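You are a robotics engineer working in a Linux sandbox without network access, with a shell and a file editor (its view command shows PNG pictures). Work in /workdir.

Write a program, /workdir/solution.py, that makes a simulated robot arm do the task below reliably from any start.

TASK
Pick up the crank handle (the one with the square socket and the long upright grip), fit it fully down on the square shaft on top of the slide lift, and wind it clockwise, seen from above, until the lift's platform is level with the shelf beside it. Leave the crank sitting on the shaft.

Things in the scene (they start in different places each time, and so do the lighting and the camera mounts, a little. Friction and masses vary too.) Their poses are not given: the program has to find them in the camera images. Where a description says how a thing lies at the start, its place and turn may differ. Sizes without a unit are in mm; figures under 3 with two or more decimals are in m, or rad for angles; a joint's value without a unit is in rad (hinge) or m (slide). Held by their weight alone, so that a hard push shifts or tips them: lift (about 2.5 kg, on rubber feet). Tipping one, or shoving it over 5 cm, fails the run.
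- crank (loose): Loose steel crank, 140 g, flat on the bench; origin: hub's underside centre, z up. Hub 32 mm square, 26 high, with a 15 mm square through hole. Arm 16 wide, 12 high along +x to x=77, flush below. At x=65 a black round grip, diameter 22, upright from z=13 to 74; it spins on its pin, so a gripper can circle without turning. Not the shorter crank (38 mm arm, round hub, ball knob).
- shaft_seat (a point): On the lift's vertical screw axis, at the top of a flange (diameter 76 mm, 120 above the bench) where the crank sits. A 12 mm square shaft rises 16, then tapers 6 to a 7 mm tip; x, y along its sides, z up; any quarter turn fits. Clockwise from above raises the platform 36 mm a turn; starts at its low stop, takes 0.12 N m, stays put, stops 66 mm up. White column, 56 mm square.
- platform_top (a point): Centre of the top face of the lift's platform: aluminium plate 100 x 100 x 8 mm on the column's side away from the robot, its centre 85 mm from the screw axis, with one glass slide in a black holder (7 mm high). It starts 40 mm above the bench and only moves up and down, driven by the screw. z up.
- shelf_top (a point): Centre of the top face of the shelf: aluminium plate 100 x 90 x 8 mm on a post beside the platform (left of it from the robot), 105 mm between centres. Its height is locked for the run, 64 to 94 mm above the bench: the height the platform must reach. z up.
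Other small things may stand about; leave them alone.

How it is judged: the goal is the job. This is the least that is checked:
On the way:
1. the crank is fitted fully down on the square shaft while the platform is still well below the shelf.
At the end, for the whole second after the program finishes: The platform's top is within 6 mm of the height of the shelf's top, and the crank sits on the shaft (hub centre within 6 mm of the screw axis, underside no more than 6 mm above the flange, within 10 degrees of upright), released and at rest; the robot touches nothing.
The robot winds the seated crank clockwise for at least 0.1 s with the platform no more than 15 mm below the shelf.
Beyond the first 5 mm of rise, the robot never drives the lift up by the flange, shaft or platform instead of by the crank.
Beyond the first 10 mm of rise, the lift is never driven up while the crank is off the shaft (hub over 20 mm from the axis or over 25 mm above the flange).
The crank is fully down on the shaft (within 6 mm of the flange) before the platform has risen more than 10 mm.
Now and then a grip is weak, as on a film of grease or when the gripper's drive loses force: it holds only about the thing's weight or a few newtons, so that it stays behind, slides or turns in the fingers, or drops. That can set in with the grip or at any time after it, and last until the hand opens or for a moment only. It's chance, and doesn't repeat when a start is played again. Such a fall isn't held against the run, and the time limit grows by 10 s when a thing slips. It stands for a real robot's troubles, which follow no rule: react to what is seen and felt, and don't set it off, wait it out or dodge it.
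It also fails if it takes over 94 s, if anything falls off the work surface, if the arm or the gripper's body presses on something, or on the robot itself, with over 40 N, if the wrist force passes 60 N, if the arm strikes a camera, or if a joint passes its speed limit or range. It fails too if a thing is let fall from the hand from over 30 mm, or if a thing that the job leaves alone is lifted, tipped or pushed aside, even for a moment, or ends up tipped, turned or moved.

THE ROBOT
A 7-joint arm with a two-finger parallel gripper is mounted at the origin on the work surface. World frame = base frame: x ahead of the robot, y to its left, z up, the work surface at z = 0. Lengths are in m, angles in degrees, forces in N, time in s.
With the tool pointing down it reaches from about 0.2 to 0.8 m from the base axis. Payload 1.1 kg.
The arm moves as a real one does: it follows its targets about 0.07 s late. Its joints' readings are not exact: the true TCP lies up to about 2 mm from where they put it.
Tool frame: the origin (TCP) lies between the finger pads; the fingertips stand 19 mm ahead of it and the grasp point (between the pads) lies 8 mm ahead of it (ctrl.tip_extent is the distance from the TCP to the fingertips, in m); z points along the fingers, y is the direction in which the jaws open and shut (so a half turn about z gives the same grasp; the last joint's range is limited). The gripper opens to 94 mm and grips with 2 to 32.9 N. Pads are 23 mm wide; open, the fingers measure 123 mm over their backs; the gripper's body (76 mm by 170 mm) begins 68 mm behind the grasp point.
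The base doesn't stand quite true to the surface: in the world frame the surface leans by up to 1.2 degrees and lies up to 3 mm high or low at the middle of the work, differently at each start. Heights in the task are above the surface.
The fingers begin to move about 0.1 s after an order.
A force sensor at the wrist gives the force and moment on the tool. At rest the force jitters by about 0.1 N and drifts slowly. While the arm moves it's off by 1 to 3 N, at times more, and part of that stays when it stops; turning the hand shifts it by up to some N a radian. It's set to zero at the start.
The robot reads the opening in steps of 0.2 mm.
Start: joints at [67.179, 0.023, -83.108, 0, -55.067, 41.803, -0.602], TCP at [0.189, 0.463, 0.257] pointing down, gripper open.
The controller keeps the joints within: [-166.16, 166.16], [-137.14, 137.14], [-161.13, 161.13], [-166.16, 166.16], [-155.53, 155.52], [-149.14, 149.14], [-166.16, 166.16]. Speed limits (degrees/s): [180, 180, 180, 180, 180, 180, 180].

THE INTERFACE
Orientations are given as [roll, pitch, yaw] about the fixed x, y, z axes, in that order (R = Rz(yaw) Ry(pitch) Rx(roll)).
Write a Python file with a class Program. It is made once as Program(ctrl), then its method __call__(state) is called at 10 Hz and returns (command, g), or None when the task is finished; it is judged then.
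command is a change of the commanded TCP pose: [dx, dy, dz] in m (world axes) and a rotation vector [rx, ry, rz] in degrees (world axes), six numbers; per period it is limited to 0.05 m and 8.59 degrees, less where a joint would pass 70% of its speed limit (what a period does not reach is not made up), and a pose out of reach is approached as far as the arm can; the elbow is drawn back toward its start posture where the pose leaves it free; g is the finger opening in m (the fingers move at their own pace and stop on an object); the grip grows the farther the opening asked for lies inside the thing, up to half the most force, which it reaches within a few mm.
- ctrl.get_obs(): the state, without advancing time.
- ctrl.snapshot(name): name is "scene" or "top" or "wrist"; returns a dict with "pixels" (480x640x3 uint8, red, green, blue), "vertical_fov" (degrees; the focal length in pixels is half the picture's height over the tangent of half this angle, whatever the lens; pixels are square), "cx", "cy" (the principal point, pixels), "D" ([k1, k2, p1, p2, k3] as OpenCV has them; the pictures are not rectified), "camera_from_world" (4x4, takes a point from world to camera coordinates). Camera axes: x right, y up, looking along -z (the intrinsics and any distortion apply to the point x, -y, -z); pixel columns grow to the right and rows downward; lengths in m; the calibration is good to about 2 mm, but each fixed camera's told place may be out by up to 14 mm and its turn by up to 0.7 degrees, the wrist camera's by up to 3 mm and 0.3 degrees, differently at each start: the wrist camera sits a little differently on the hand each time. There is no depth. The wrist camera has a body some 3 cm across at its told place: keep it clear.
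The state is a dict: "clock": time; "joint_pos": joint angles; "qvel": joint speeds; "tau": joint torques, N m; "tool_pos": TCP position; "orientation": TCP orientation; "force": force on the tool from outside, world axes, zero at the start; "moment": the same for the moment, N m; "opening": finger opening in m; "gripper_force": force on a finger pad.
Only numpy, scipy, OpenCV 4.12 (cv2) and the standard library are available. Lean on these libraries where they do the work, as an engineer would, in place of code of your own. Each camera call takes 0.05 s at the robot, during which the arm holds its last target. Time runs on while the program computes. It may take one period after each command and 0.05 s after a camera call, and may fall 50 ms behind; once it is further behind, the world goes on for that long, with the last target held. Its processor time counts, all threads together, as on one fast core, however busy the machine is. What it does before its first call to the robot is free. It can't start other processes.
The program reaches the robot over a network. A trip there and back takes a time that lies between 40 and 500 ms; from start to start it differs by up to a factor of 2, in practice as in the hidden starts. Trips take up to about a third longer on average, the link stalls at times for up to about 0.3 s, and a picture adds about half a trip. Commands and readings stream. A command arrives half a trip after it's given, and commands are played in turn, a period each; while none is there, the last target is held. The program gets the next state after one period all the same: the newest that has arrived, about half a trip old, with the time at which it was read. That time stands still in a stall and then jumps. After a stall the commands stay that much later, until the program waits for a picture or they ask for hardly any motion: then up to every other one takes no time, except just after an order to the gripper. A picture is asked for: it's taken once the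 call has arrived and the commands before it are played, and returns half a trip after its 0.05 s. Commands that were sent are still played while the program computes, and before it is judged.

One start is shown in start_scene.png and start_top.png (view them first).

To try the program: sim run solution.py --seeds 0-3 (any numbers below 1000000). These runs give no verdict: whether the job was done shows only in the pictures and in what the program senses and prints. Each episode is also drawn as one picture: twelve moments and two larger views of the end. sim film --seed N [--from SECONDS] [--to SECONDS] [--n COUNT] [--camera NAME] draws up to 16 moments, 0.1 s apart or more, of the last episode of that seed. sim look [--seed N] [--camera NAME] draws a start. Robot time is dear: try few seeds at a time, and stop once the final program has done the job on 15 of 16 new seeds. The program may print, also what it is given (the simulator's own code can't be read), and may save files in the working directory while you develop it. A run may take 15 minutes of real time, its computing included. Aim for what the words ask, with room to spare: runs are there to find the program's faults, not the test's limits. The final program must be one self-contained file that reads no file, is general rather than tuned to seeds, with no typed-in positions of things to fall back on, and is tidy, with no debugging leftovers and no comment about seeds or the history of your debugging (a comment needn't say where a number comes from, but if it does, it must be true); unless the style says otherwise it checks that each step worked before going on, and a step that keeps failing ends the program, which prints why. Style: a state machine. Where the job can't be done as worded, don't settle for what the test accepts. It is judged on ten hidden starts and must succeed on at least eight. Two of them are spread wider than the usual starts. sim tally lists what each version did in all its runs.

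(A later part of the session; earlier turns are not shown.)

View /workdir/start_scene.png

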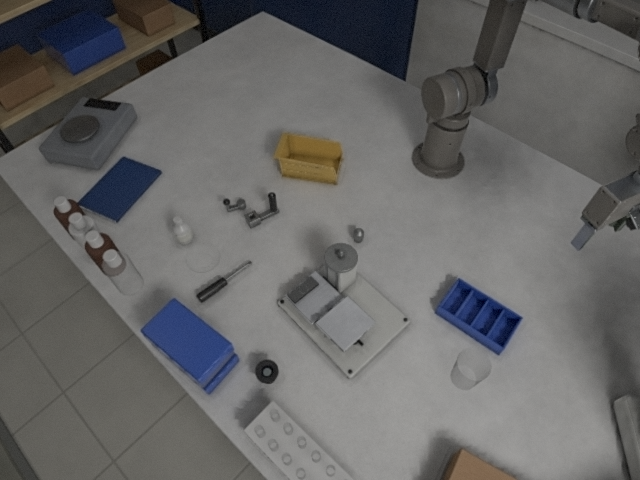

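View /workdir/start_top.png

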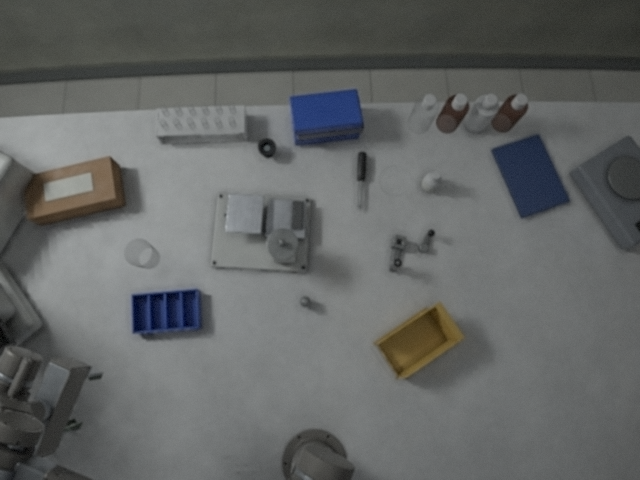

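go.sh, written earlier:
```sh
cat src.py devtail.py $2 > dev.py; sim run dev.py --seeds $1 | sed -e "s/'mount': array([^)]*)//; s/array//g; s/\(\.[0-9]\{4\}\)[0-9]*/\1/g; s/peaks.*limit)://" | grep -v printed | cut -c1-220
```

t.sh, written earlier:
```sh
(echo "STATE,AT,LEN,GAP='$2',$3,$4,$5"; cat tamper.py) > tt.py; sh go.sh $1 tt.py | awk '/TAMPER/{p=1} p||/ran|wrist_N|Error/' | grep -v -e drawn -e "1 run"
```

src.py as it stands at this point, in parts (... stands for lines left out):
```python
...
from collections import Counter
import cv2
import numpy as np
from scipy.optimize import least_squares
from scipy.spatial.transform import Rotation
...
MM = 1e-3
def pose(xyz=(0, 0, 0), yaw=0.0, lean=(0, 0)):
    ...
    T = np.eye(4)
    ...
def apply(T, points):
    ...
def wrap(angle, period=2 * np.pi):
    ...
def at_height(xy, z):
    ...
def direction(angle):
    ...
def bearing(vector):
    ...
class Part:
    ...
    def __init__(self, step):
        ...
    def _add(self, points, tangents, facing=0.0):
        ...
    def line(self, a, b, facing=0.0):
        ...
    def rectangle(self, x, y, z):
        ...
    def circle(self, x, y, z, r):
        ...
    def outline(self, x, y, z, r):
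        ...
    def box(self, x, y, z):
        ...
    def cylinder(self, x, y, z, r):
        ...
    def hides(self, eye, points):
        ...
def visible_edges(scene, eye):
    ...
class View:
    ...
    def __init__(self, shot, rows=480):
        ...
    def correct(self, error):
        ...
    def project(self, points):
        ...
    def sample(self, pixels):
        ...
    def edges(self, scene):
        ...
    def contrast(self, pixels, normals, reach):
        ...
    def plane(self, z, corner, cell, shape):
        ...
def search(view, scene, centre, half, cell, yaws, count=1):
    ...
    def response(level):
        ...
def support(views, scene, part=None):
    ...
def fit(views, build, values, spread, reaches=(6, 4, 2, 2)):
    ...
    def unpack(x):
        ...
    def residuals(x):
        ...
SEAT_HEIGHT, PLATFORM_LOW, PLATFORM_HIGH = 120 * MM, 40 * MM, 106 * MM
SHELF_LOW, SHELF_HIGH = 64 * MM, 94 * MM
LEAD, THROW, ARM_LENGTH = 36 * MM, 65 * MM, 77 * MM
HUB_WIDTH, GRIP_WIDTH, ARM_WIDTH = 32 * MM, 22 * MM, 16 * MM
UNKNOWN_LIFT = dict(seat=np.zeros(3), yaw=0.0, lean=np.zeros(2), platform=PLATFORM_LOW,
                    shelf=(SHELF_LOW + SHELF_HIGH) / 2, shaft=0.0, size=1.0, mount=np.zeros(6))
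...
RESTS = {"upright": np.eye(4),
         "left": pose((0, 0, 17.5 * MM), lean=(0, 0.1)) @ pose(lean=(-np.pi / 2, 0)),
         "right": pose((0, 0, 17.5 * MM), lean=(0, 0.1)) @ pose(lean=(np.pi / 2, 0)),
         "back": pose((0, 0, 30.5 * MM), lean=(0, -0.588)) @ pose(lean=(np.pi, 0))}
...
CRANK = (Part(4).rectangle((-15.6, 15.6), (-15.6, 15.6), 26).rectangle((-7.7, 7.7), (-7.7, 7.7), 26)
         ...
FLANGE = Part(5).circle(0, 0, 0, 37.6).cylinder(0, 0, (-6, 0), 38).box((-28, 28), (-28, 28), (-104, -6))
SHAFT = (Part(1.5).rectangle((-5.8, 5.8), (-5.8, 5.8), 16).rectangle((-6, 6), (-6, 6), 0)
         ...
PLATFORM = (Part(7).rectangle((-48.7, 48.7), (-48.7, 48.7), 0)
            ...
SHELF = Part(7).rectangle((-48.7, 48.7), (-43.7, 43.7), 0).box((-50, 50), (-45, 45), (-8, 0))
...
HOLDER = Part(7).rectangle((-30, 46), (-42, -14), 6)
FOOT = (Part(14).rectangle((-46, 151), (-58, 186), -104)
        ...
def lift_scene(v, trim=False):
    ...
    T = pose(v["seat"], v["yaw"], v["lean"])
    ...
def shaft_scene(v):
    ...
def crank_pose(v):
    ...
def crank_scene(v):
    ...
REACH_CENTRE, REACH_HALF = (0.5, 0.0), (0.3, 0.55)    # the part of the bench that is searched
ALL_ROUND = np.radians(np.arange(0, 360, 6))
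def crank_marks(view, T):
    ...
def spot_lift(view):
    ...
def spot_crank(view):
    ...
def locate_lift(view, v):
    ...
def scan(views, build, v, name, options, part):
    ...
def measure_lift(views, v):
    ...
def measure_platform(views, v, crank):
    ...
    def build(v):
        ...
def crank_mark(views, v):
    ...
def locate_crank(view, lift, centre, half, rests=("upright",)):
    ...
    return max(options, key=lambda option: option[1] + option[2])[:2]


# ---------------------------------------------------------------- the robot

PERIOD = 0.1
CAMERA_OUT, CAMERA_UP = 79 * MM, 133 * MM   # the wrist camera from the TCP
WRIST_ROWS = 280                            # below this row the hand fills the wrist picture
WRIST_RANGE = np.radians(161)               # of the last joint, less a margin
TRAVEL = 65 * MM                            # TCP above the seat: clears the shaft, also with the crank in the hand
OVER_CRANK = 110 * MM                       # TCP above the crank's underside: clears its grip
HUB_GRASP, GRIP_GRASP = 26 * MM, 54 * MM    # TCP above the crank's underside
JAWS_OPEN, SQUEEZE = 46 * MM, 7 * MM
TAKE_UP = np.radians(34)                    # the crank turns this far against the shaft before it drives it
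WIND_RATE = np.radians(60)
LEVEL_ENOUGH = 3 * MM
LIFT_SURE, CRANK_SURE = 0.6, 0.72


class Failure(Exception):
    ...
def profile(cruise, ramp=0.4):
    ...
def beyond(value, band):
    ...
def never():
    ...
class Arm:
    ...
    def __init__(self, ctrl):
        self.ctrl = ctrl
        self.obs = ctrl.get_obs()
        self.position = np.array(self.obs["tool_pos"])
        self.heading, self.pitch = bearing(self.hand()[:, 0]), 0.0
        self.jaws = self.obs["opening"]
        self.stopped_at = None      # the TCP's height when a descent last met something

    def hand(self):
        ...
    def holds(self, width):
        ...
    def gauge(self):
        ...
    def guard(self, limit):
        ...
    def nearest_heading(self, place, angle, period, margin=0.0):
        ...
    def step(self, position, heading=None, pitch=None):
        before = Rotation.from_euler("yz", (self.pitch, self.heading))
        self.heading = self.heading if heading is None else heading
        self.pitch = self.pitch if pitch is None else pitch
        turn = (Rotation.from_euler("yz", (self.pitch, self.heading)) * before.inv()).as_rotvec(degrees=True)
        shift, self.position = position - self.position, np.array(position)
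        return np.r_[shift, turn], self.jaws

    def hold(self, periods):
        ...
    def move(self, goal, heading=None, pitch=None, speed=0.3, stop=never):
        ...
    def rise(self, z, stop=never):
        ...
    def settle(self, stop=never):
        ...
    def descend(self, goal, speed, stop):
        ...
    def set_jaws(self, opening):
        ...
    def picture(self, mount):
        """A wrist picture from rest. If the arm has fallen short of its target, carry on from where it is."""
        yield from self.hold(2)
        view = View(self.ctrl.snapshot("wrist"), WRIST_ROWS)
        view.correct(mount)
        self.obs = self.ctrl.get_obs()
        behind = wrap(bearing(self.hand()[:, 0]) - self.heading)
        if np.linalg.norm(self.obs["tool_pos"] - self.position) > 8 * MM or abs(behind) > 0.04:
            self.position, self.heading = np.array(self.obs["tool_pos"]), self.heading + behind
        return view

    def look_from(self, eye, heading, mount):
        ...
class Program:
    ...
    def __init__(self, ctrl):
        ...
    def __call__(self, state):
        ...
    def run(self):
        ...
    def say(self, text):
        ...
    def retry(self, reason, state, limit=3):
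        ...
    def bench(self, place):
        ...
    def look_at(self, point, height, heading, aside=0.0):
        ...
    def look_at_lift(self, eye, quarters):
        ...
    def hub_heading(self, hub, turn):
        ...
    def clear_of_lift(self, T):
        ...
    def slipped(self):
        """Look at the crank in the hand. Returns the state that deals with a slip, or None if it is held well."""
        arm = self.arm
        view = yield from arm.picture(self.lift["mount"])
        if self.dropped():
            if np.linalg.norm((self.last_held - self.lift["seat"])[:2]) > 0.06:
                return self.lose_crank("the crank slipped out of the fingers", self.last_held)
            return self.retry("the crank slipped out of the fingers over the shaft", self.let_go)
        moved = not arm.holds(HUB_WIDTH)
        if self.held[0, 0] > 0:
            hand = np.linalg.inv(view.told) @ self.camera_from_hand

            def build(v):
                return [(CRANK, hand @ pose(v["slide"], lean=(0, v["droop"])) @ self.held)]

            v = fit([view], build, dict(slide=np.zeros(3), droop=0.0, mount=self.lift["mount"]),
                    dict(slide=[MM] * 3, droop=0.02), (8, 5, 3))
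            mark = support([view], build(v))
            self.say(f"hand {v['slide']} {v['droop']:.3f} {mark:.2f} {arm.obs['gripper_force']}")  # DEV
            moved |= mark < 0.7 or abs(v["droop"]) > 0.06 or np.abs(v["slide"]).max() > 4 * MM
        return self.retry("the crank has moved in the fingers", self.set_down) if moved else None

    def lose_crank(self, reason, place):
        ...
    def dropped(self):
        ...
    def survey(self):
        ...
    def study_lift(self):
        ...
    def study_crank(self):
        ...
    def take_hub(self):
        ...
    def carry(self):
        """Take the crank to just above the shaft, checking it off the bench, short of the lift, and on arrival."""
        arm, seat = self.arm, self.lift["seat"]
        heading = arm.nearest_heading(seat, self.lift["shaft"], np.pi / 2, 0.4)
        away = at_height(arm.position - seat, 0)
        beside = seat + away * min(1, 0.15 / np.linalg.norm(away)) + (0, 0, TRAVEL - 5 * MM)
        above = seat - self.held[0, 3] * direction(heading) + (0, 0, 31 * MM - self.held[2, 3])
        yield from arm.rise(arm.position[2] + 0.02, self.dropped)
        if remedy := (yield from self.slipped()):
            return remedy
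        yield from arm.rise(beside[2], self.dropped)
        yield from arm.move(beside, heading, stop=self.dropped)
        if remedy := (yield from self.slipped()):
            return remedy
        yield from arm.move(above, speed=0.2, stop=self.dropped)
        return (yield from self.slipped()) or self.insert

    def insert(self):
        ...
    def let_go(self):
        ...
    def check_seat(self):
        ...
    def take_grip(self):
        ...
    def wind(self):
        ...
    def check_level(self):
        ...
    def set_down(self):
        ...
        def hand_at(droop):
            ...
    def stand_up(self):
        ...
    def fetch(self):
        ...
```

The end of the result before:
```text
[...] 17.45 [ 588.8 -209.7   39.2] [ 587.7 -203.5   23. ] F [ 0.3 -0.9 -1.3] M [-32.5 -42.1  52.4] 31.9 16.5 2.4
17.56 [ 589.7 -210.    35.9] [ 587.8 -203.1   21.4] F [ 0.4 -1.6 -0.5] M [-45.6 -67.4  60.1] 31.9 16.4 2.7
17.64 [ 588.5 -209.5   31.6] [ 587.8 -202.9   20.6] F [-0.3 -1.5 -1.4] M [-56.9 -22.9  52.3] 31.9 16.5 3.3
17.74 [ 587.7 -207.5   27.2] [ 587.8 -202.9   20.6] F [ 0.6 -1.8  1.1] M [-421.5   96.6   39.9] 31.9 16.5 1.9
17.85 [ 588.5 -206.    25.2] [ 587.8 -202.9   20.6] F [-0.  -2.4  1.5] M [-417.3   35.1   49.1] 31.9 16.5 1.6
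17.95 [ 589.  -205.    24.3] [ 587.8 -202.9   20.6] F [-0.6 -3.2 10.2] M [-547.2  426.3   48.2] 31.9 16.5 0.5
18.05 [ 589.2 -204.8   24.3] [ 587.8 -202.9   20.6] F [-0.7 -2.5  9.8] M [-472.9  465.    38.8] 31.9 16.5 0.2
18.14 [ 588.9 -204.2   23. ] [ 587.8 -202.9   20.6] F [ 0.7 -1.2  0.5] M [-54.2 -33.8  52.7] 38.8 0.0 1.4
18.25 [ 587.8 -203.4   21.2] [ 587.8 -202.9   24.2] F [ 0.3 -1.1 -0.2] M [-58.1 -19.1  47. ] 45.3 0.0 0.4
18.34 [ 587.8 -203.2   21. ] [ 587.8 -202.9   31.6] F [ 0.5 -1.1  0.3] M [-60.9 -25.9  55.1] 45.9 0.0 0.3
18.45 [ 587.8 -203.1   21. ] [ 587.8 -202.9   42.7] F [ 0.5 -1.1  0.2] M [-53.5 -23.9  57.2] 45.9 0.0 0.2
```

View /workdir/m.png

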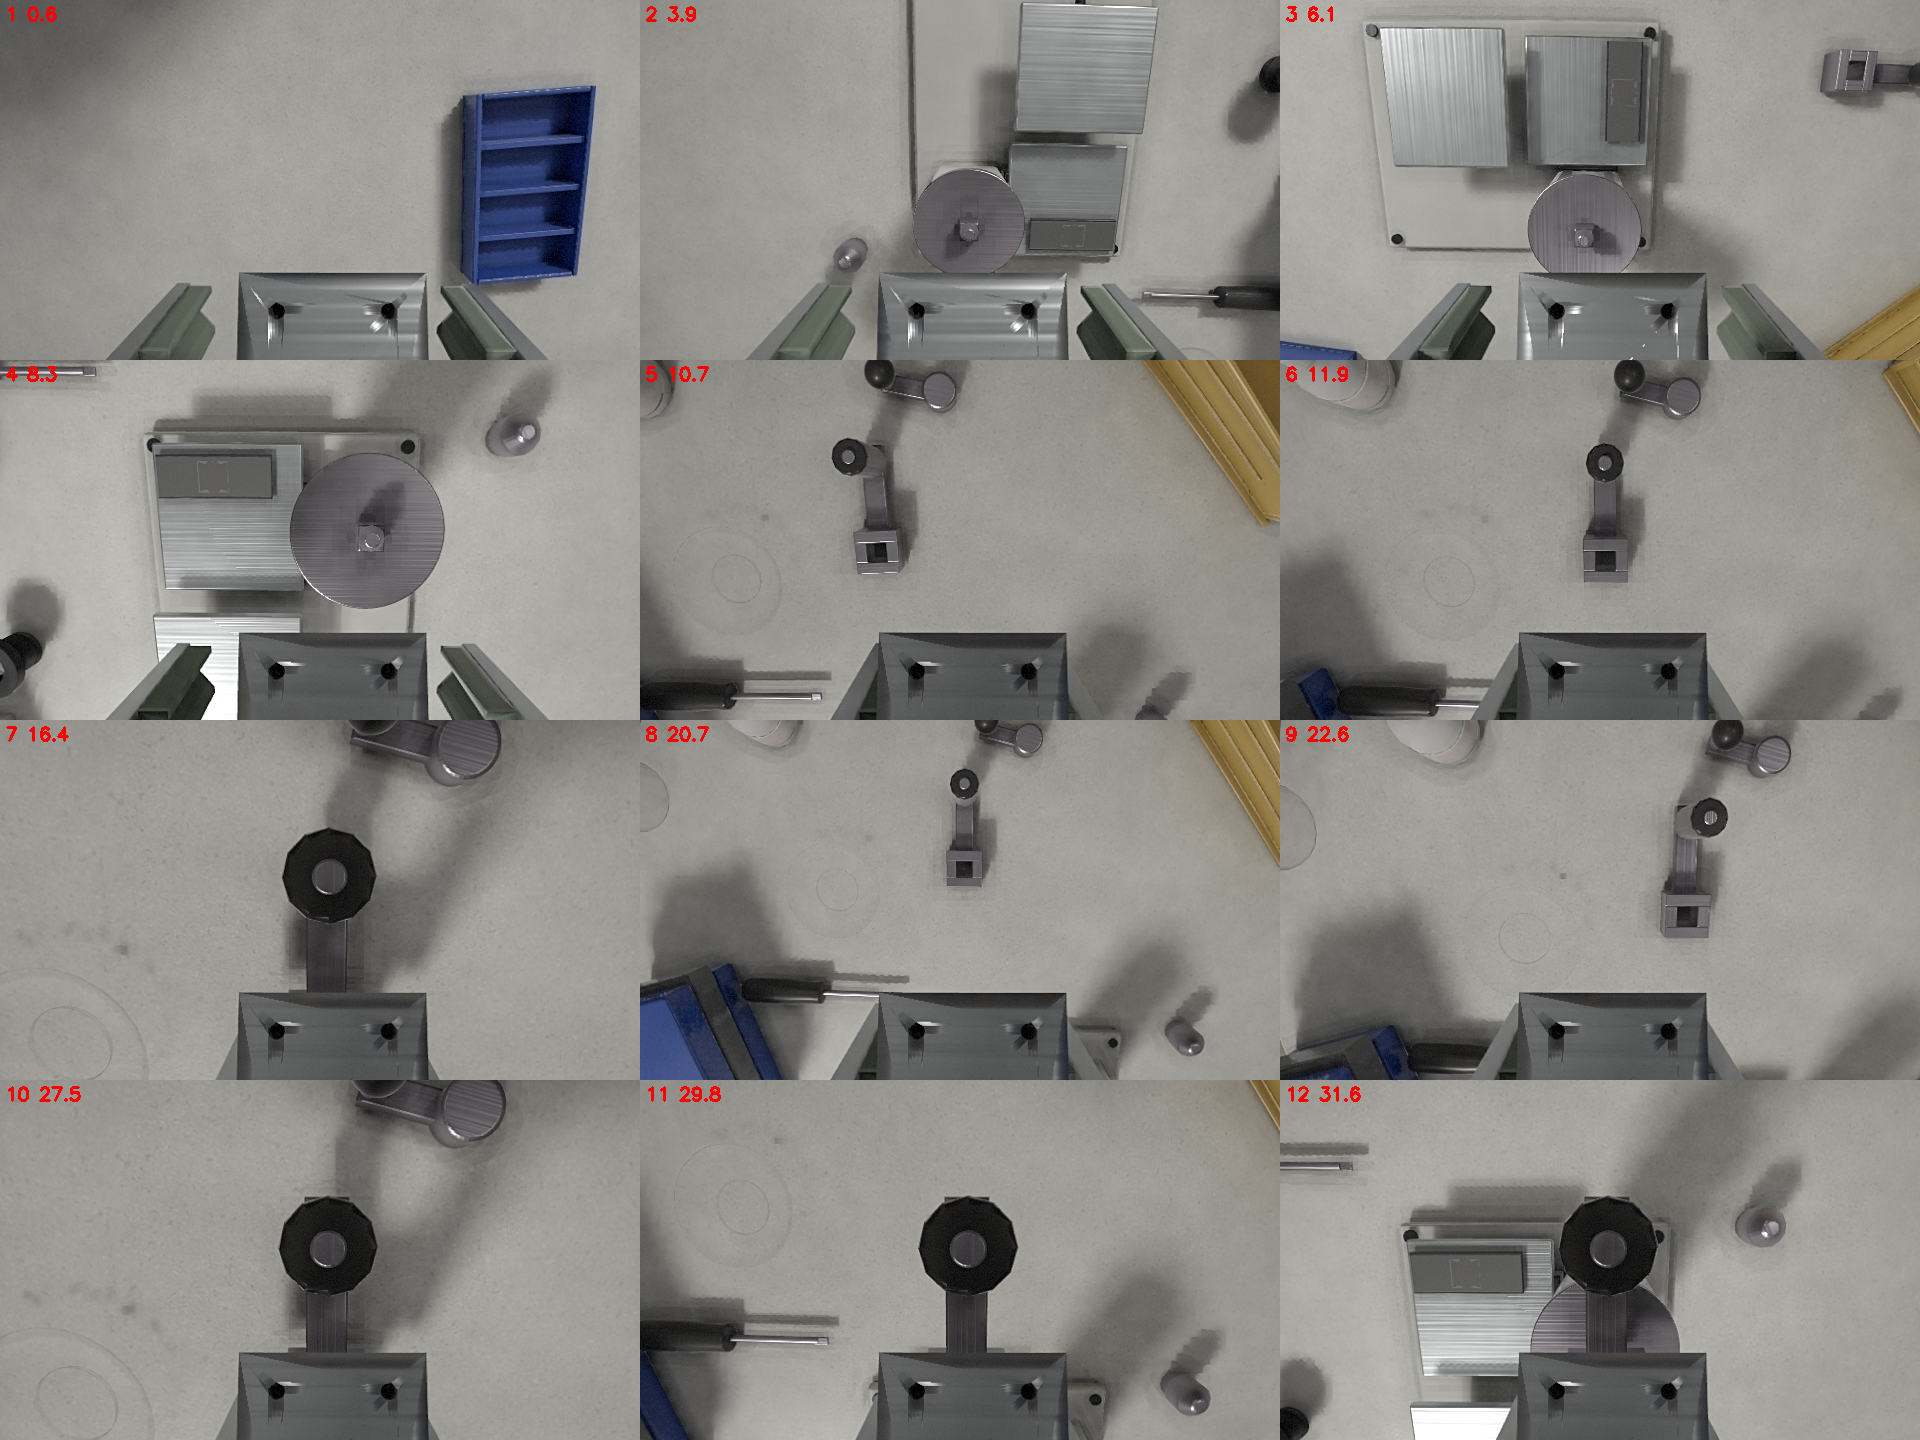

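```bash
cd /workdir; sed -i 's/^WRIST_ROWS = 280/WRIST_ROWS = 272/' src.py; sh t.sh 2 carry 22 4 .036; sh t.sh 5 insert 1 4 .036; sh t.sh 7 carry 31 4 .036; sh t.sh 9 carry 42 4 .036
```

```text
seed 2: ran (71.29 s, 2.16 s of it while the program computed)
   {'wrist_N': 14.28, 'joint_speed': 0.58}
      8.0 s  study_crank
    TAMPER [ 0.5385 -0.2916  0.18  ]
     19.7 s  the crank slipped out of the fingers
     19.7 s  study_crank
     21.2 s  0.87 {'hub': ([ 0.4824, -0.3027, -0.0071]), 'turn': -0.0705, 'tilt': ([0.0193, 0.0005]), 'rest': 'back', }
     23.4 s  0.88 {'hub': ([ 0.4824, -0.3024, -0.0055]), 'turn': -0.0681, 'tilt': ([ 0.0118, -0.0135]), 'rest': 'back', }
     23.4 s  stand_up
     35.8 s  the crank had fallen over
     35.8 s  study_crank
     37.0 s  0.92 {'hub': ([ 0.4628, -0.3077, -0.0067]), 'turn': 3.2415, 'tilt': ([0.0193, 0.0005]), 'rest': 'upright', }
     40.8 s  0.94 {'hub': ([ 0.4639, -0.3077, -0.0028]), 'turn': 3.2433, 'tilt': ([0.008 , 0.0008]), 'rest': 'upright', }
     40.8 s  take_hub
     44.6 s  carry
     45.5 s  hand [-0.0005 -0.0007 -0.0037] 0.008 0.98 16.4057
     48.5 s  hand [-0.0005 -0.0008 -0.0032] 0.008 0.98 16.4057
     50.2 s  hand [-0.0006 -0.0008 -0.0032] 0.011 0.97 16.4057
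     50.2 s  insert
     52.3 s  let_go
     52.8 s  check_seat
     54.6 s  0.98 [ 0.0008 -0.0003 -0.0003] 4.43
     54.6 s  take_grip
     57.6 s  wind
     66.3 s  give [-0.0009 -0.0002  0.0003] 0.0628 -0
     66.8 s  check_seat
     68.5 s  0.95 [-0.0006  0.0028  0.0007] 3.41
     68.5 s  check_level
     69.7 s  0.90 [0.0003 0.002  0.0021] 1.0150
     69.7 s  platform 81.1 mm, shelf 81.6 mm
     69.7 s  done
    log b25b8
seed 5: ran (38.83 s, 1.28 s of it while the program computed)
   {'wrist_N': 24.94, 'joint_speed': 0.45}
      8.3 s  study_crank
    TAMPER [0.5103 0.0359 0.1791]
     22.3 s  let_go
     22.9 s  check_seat
     24.5 s  0.98 [ 0.0002 -0.0009 -0.0014] 4.61
     24.5 s  take_grip
     27.5 s  wind
     33.5 s  give [-0.0002 -0.0014 -0.0001] 0.0637 -3
     34.1 s  check_seat
     35.9 s  0.96 [ 0.0001  0.0027 -0.002 ] 6.20
     35.9 s  check_level
     37.2 s  0.95 [0.0005 0.0026 0.0007] 1.0017
     37.2 s  platform 65.7 mm, shelf 64.7 mm
     37.2 s  done
    log 17887
seed 7: ran (53.68 s, 1.91 s of it while the program computed)
   {'wrist_N': 9.65, 'joint_speed': 0.56}
      8.2 s  study_crank
    TAMPER [ 0.5491 -0.0885  0.1854]
     21.9 s  the crank slipped out of the fingers
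     21.9 s  study_crank
     23.5 s  1.00 {'hub': ([ 0.5499, -0.095 ,  0.0013]), 'turn': 1.3402, 'tilt': ([ 0.0251, -0.0037]), 'rest': 'upright', }
     25.6 s  0.94 {'hub': ([ 0.55  , -0.095 ,  0.0014]), 'turn': 1.3385, 'tilt': ([ 0.0095, -0.003 ]), 'rest': 'upright', }
     25.6 s  take_hub
     29.6 s  carry
     30.6 s  hand [ 0.     -0.0003  0.0024] 0.033 0.93 16.4493
     32.5 s  hand [ 0.0004 -0.0002  0.002 ] 0.026 0.95 16.4492
     34.2 s  hand [ 0.0002 -0.0003  0.0018] 0.029 0.95 16.4493
     34.2 s  insert
     36.3 s  let_go
     36.8 s  check_seat
     38.7 s  1.01 [-0.0002  0.0008  0.0003] 1.37
     38.7 s  take_grip
     41.6 s  wind
     48.6 s  give [ 0.0001 -0.     -0.    ] 0.0636 -1
     49.2 s  check_seat
     51.0 s  0.95 [-0.0015 -0.0009 -0.0006] 1.88
     51.0 s  check_level
     52.1 s  0.87 [-0.0013 -0.0016 -0.0001] 1.0094
     52.1 s  platform 70.3 mm, shelf 70.9 mm
     52.1 s  done
    log fdd7d
seed 9: ran (27.27 s, 1.19 s of it while the program computed)
   {'wrist_N': 3.52, 'joint_speed': 0.45}
      8.3 s  study_crank
    TAMPER [0.6033 0.082  0.1778]
     22.3 s  the crank slipped out of the fingers
     22.3 s  study_crank
     23.8 s  0.78 {'hub': ([0.5605, 0.0484, 0.0017]), 'turn': -0.0779, 'tilt': ([-0.0115,  0.0161]), 'rest': 'right', }
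     25.9 s  0.76 {'hub': ([ 0.5608,  0.0488, -0.0006]), 'turn': -0.0817, 'tilt': ([0.0047, 0.0025]), 'rest': 'right', }
     25.9 s  stand_up
     25.9 s  giving up: the fallen crank lies too near the lift to be stood up
    log 81fa1
```

```bash
cd /workdir; python3 - <<'E'
s=open('src.py').read()
def rep(a,b,n=1):
    global s
    assert s.count(a)>=1,a
    s=s.replace(a,b)
rep('''        self.heading, self.pitch = bearing(self.hand()[:, 0]), 0.0
''','''        self.rotation = Rotation.from_matrix(self.hand()[:3, :3])
        self.heading, self.pitch = bearing(self.hand()[:, 0]), 0.0
''')
a=s.index("        before = Rotation.from_euler");b=s.index("    def hold(")
s=s[:a]+'''        """The command that takes the target to this pose."""
        self.heading = self.heading if heading is None else heading
        self.pitch = self.pitch if pitch is None else pitch
        rotation = Rotation.from_euler("yz", (self.pitch, self.heading))
        command = np.r_[position - self.position, (rotation * self.rotation.inv()).as_rotvec(degrees=True)]
        self.position, self.rotation = np.array(position), rotation
        return command, self.jaws

'''+s[b:]
a=s.index("        behind = wrap(");b=s.index("        return view\n\n    def look_from")
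s=s[:a]+'''        rotation = Rotation.from_matrix(self.hand()[:3, :3])
        if (np.linalg.norm(self.obs["tool_pos"] - self.position) > 8 * MM
                or (rotation * self.rotation.inv()).magnitude() > 0.035):
            self.position, self.rotation = np.array(self.obs["tool_pos"]), rotation
            self.heading += wrap(bearing(self.hand()[:, 0]) - self.heading)
'''+s[b:]
rep('''np.abs(v["slide"]).max() > 4 * MM''','''(np.abs(v["slide"]) > np.array([4, 4, 6]) * MM).any()''')
rep('''            return remedy
        yield from arm.rise(beside[2]''','''            return remedy
        if arm.obs["gripper_force"] < FIRM_GRIP:
            return self.retry("the grip on the hub is weak", self.set_down)
        yield from arm.rise(beside[2]''')
rep("TAKE_UP = np","FIRM_GRIP = 8.0                             # N, half of what a full squeeze gives\nTAKE_UP = np")
open('src.py','w').write(s)
E
cat > tf.py <<'E'

_Q = Program
class Program(_Q):
    first = True
    def clear_of_lift(s, T):
        if s.first:
            s.first = False; return False
        return super().clear_of_lift(T)
E
sh go.sh 13 tf.py | grep -v hand; for s in 15-17 21-23; do sh go.sh $s | grep -v -e hand -e drawn -e ' s  [a-z_]*$'; done
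```

```text
seed 13: ran (68.48 s, 1.94 s of it while the program computed)
   {'wrist_N': 10.15, 'joint_speed': 0.54}
      0.0 s  survey
      1.5 s  study_lift
      8.8 s  0.39 0.92 {'seat': ([0.4901, 0.1837, 0.1242]), 'yaw': -0.1889, 'lean': ([0.0046, 0.0123]), 'platform': 0.04, 'shelf': 0.0662, 'shaft': -0.1862, 'size': 1.0026, }
      8.8 s  study_crank
     12.0 s  0.91 {'hub': ([ 0.5166, -0.0881,  0.0021]), 'turn': 0.4528, 'tilt': ([0.0046, 0.0123]), 'rest': 'upright', }
     13.4 s  0.95 {'hub': ([ 0.5165, -0.0882,  0.0018]), 'turn': 0.4509, 'tilt': ([0.0045, 0.013 ]), 'rest': 'upright', }
     13.4 s  take_hub
     13.4 s  the crank stands too near the lift for a grasp on its hub
     13.4 s  fetch
     22.6 s  the crank had to be moved
     22.6 s  study_crank
     25.0 s  0.95 {'hub': ([ 0.5161, -0.0895,  0.0015]), 'turn': 0.4449, 'tilt': ([0.0046, 0.0123]), 'rest': 'upright', }
     27.7 s  0.90 {'hub': ([ 0.5164, -0.0892,  0.0025]), 'turn': 0.4478, 'tilt': ([0.0064, 0.0143]), 'rest': 'upright', }
     27.7 s  take_hub
     32.0 s  carry
     33.1 s  the crank slipped out of the fingers
     33.1 s  study_crank
     35.6 s  0.99 {'hub': ([ 0.5135, -0.0889,  0.002 ]), 'turn': 0.4445, 'tilt': ([0.0046, 0.0123]), 'rest': 'upright', }
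     37.3 s  0.91 {'hub': ([ 0.5134, -0.0889,  0.0017]), 'turn': 0.4454, 'tilt': ([0.0026, 0.0165]), 'rest': 'upright', }
     37.3 s  take_hub
     41.7 s  carry
     47.4 s  insert
     49.6 s  let_go
     50.2 s  check_seat
     52.2 s  0.95 [ 0.0011 -0.0011 -0.0004] 6.10
     52.2 s  take_grip
     55.5 s  wind
     61.7 s  give [0.0009 0.0002 0.0003] 0.0632 -0
     62.4 s  check_seat
     64.3 s  0.95 [-0.0021  0.0009 -0.0005] 1.20
     64.3 s  check_level
     66.8 s  0.94 [-0.0023  0.001  -0.0002] 1.0041
     66.8 s  platform 66.5 mm, shelf 66.2 mm
     66.8 s  done
    log 27dc6
seed 13 drawn, picture: /workdir/pics/film_42_13.png
1 run
seed 15: ran (43.08 s, 1.12 s of it while the program computed)
   {'wrist_N': 12.68, 'joint_speed': 0.46}
      8.1 s  0.41 0.90 {'seat': ([0.5244, 0.2397, 0.1236]), 'yaw': -0.3626, 'lean': ([ 0.0109, -0.0043]), 'platform': 0.04, 'shelf': 0.0804, 'shaft': -0.3647, 'size': 1.0029, }
     10.6 s  0.90 {'hub': ([ 0.5044, -0.0252, -0.0002]), 'turn': 3.8310, 'tilt': ([ 0.0109, -0.0043]), 'rest': 'upright', }
     11.9 s  0.94 {'hub': ([ 0.5044, -0.0253, -0.0006]), 'turn': 3.8323, 'tilt': ([ 0.0109, -0.0056]), 'rest': 'upright', }
     25.9 s  0.96 [ 0.0003 -0.0008  0.0003] 4.34
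     37.7 s  give [-0.0017 -0.0006  0.0001] 0.0631 0
     40.3 s  0.93 [-0.0018 -0.0002  0.0002] 3.68
     41.5 s  0.95 [-0.0007 -0.0002  0.0005] 1.0003
     41.5 s  platform 81.1 mm, shelf 80.5 mm
    log 0e03e
seed 16: ran (47.15 s, 0.94 s of it while the program computed)
   {'wrist_N': 11.55, 'joint_speed': 0.53}
      8.2 s  0.42 0.87 {'seat': ([0.434 , 0.2332, 0.1238]), 'yaw': -0.1160, 'lean': ([-0.0095,  0.0041]), 'platform': 0.04, 'shelf': 0.0816, 'shaft': -0.1017, 'size': 1.0045, }
     11.7 s  0.85 {'hub': ([ 0.5654, -0.3097,  0.0064]), 'turn': 0.4722, 'tilt': ([-0.0095,  0.0041]), 'rest': 'upright', }
     13.0 s  0.89 {'hub': ([ 0.5654, -0.3096,  0.0069]), 'turn': 0.4725, 'tilt': ([-0.0093,  0.0043]), 'rest': 'upright', }
     28.6 s  0.97 [ 0.0004 -0.0013 -0.0006] 6.18
     40.5 s  give [ 0.0008  0.0007 -0.0006] 0.0632 -0
     42.9 s  0.94 [ 0.0001 -0.0002 -0.0005] 4.93
     45.4 s  0.92 [0.     0.0001 0.0003] 1.0016
     45.4 s  platform 81.5 mm, shelf 81.7 mm
    log a1d32
seed 17: ran (41.58 s, 1.11 s of it while the program computed)
   {'wrist_N': 11.68, 'joint_speed': 0.45}
      7.8 s  0.35 0.85 {'seat': ([0.5389, 0.1296, 0.1264]), 'yaw': -0.1086, 'lean': ([0.0255, 0.0016]), 'platform': 0.04, 'shelf': 0.0689, 'shaft': -0.1364, 'size': 1.0080, }
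     11.1 s  0.89 {'hub': ([ 0.3879, -0.3269, -0.002 ]), 'turn': 4.3013, 'tilt': ([0.0255, 0.0016]), 'rest': 'upright', }
     12.3 s  0.94 {'hub': ([ 0.3878, -0.3267, -0.0014]), 'turn': 4.3052, 'tilt': ([ 0.0224, -0.0031]), 'rest': 'upright', }
     26.5 s  0.94 [-0.0001 -0.0005 -0.0014] 4.57
     36.1 s  give [-0.0019 -0.0008 -0.0009] 0.0630 0
     38.6 s  0.96 [-0.0023  0.002  -0.0016] 5.51
     40.0 s  0.86 [-0.0017  0.0015  0.0016] 1.0110
     40.0 s  platform 67.3 mm, shelf 69.0 mm
    log a4988
3 run
seed 21: ran (43.48 s, 0.82 s of it while the program computed)
   {'wrist_N': 9.11, 'joint_speed': 0.49}
      8.3 s  0.33 0.90 {'seat': ([0.4578, 0.0228, 0.1235]), 'yaw': -0.3314, 'lean': ([-0.0055,  0.0158]), 'platform': 0.04, 'shelf': 0.0819, 'shaft': -0.3317, 'size': 1.0049, }
     11.2 s  0.98 {'hub': ([ 0.6429, -0.1125,  0.0011]), 'turn': 1.1596, 'tilt': ([-0.0055,  0.0158]), 'rest': 'upright', }
     13.1 s  0.99 {'hub': ([ 0.6429, -0.1126,  0.0014]), 'turn': 1.1623, 'tilt': ([-0.0071,  0.0193]), 'rest': 'upright', }
     26.6 s  0.98 [ 0.0001 -0.0001  0.0008] 1.23
     38.4 s  give [-0.0001 -0.0003  0.0001] 0.0629 1
     40.7 s  0.88 [-0.0002 -0.0001  0.0004] 0.31
     41.9 s  0.93 [-0.0017 -0.0001  0.0003] 1.0048
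     41.9 s  platform 82.4 mm, shelf 81.9 mm
    log df3df
seed 22: ran (47.27 s, 1.19 s of it while the program computed)
   {'wrist_N': 9.78, 'joint_speed': 0.46}
      9.3 s  0.40 0.84 {'seat': ([0.5639, 0.1054, 0.1184]), 'yaw': 0.1203, 'lean': ([0.0002, 0.0156]), 'platform': 0.04, 'shelf': 0.0767, 'shaft': 0.1222, 'size': 1.0072, }
     12.3 s  0.89 {'hub': ([ 0.6007, -0.2737, -0.0009]), 'turn': 2.6421, 'tilt': ([0.0002, 0.0156]), 'rest': 'upright', }
     13.7 s  0.92 {'hub': ([ 0.6008, -0.2735, -0.0013]), 'turn': 2.6443, 'tilt': ([-0.0004,  0.0142]), 'rest': 'upright', }
     29.9 s  0.97 [ 0.0007 -0.0008 -0.0002] 3.25
     40.7 s  give [-0.0001  0.0003  0.0002] 0.0637 1
     43.2 s  1.00 [-0.0021 -0.0025  0.    ] 2.77
     45.6 s  0.86 [-0.0019 -0.0025  0.0011] 1.0070
     45.6 s  platform 76.1 mm, shelf 76.7 mm
    log e2a83
seed 23: ran (62.73 s, 1.99 s of it while the program computed)
   {'wrist_N': 12.45, 'joint_speed': 0.58}
      8.1 s  0.39 0.90 {'seat': ([0.5518, 0.1027, 0.1252]), 'yaw': -0.3153, 'lean': ([-0.0059, -0.0044]), 'platform': 0.04, 'shelf': 0.0818, 'shaft': -0.3186, 'size': 1.0067, }
     11.1 s  0.95 {'hub': ([ 0.5202, -0.2528,  0.0066]), 'turn': 1.8072, 'tilt': ([-0.0059, -0.0044]), 'rest': 'upright', }
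     13.3 s  0.96 {'hub': ([ 0.5207, -0.2522,  0.0087]), 'turn': 1.8052, 'tilt': ([-0.0065, -0.006 ]), 'rest': 'upright', }
     17.9 s  the crank has moved in the fingers
     19.8 s  the crank had to be put down
     22.0 s  0.91 {'hub': ([ 0.5222, -0.251 ,  0.0083]), 'turn': 1.8010, 'tilt': ([-0.0059, -0.0044]), 'rest': 'upright', }
     23.7 s  0.90 {'hub': ([ 0.5223, -0.251 ,  0.0066]), 'turn': 1.8006, 'tilt': ([-0.022 , -0.0084]), 'rest': 'upright', }
     28.5 s  the crank slipped out of the fingers
     30.6 s  0.98 {'hub': ([ 0.5198, -0.2496,  0.0092]), 'turn': 1.7969, 'tilt': ([-0.0059, -0.0044]), 'rest': 'upright', }
     32.2 s  0.90 {'hub': ([ 0.52  , -0.2502,  0.0079]), 'turn': 1.7969, 'tilt': ([-0.0166, -0.0081]), 'rest': 'upright', }
     46.0 s  0.97 [0.0004 0.0002 0.0005] 1.25
     57.7 s  give [-0.0009  0.      0.    ] 0.0630 0
     59.9 s  0.91 [ 0.0002  0.0011 -0.0005] 0.31
     61.1 s  0.88 [-0.0011  0.0011 -0.0001] 1.0061
     61.1 s  platform 80.6 mm, shelf 81.9 mm
    log 3caac
3 run
```

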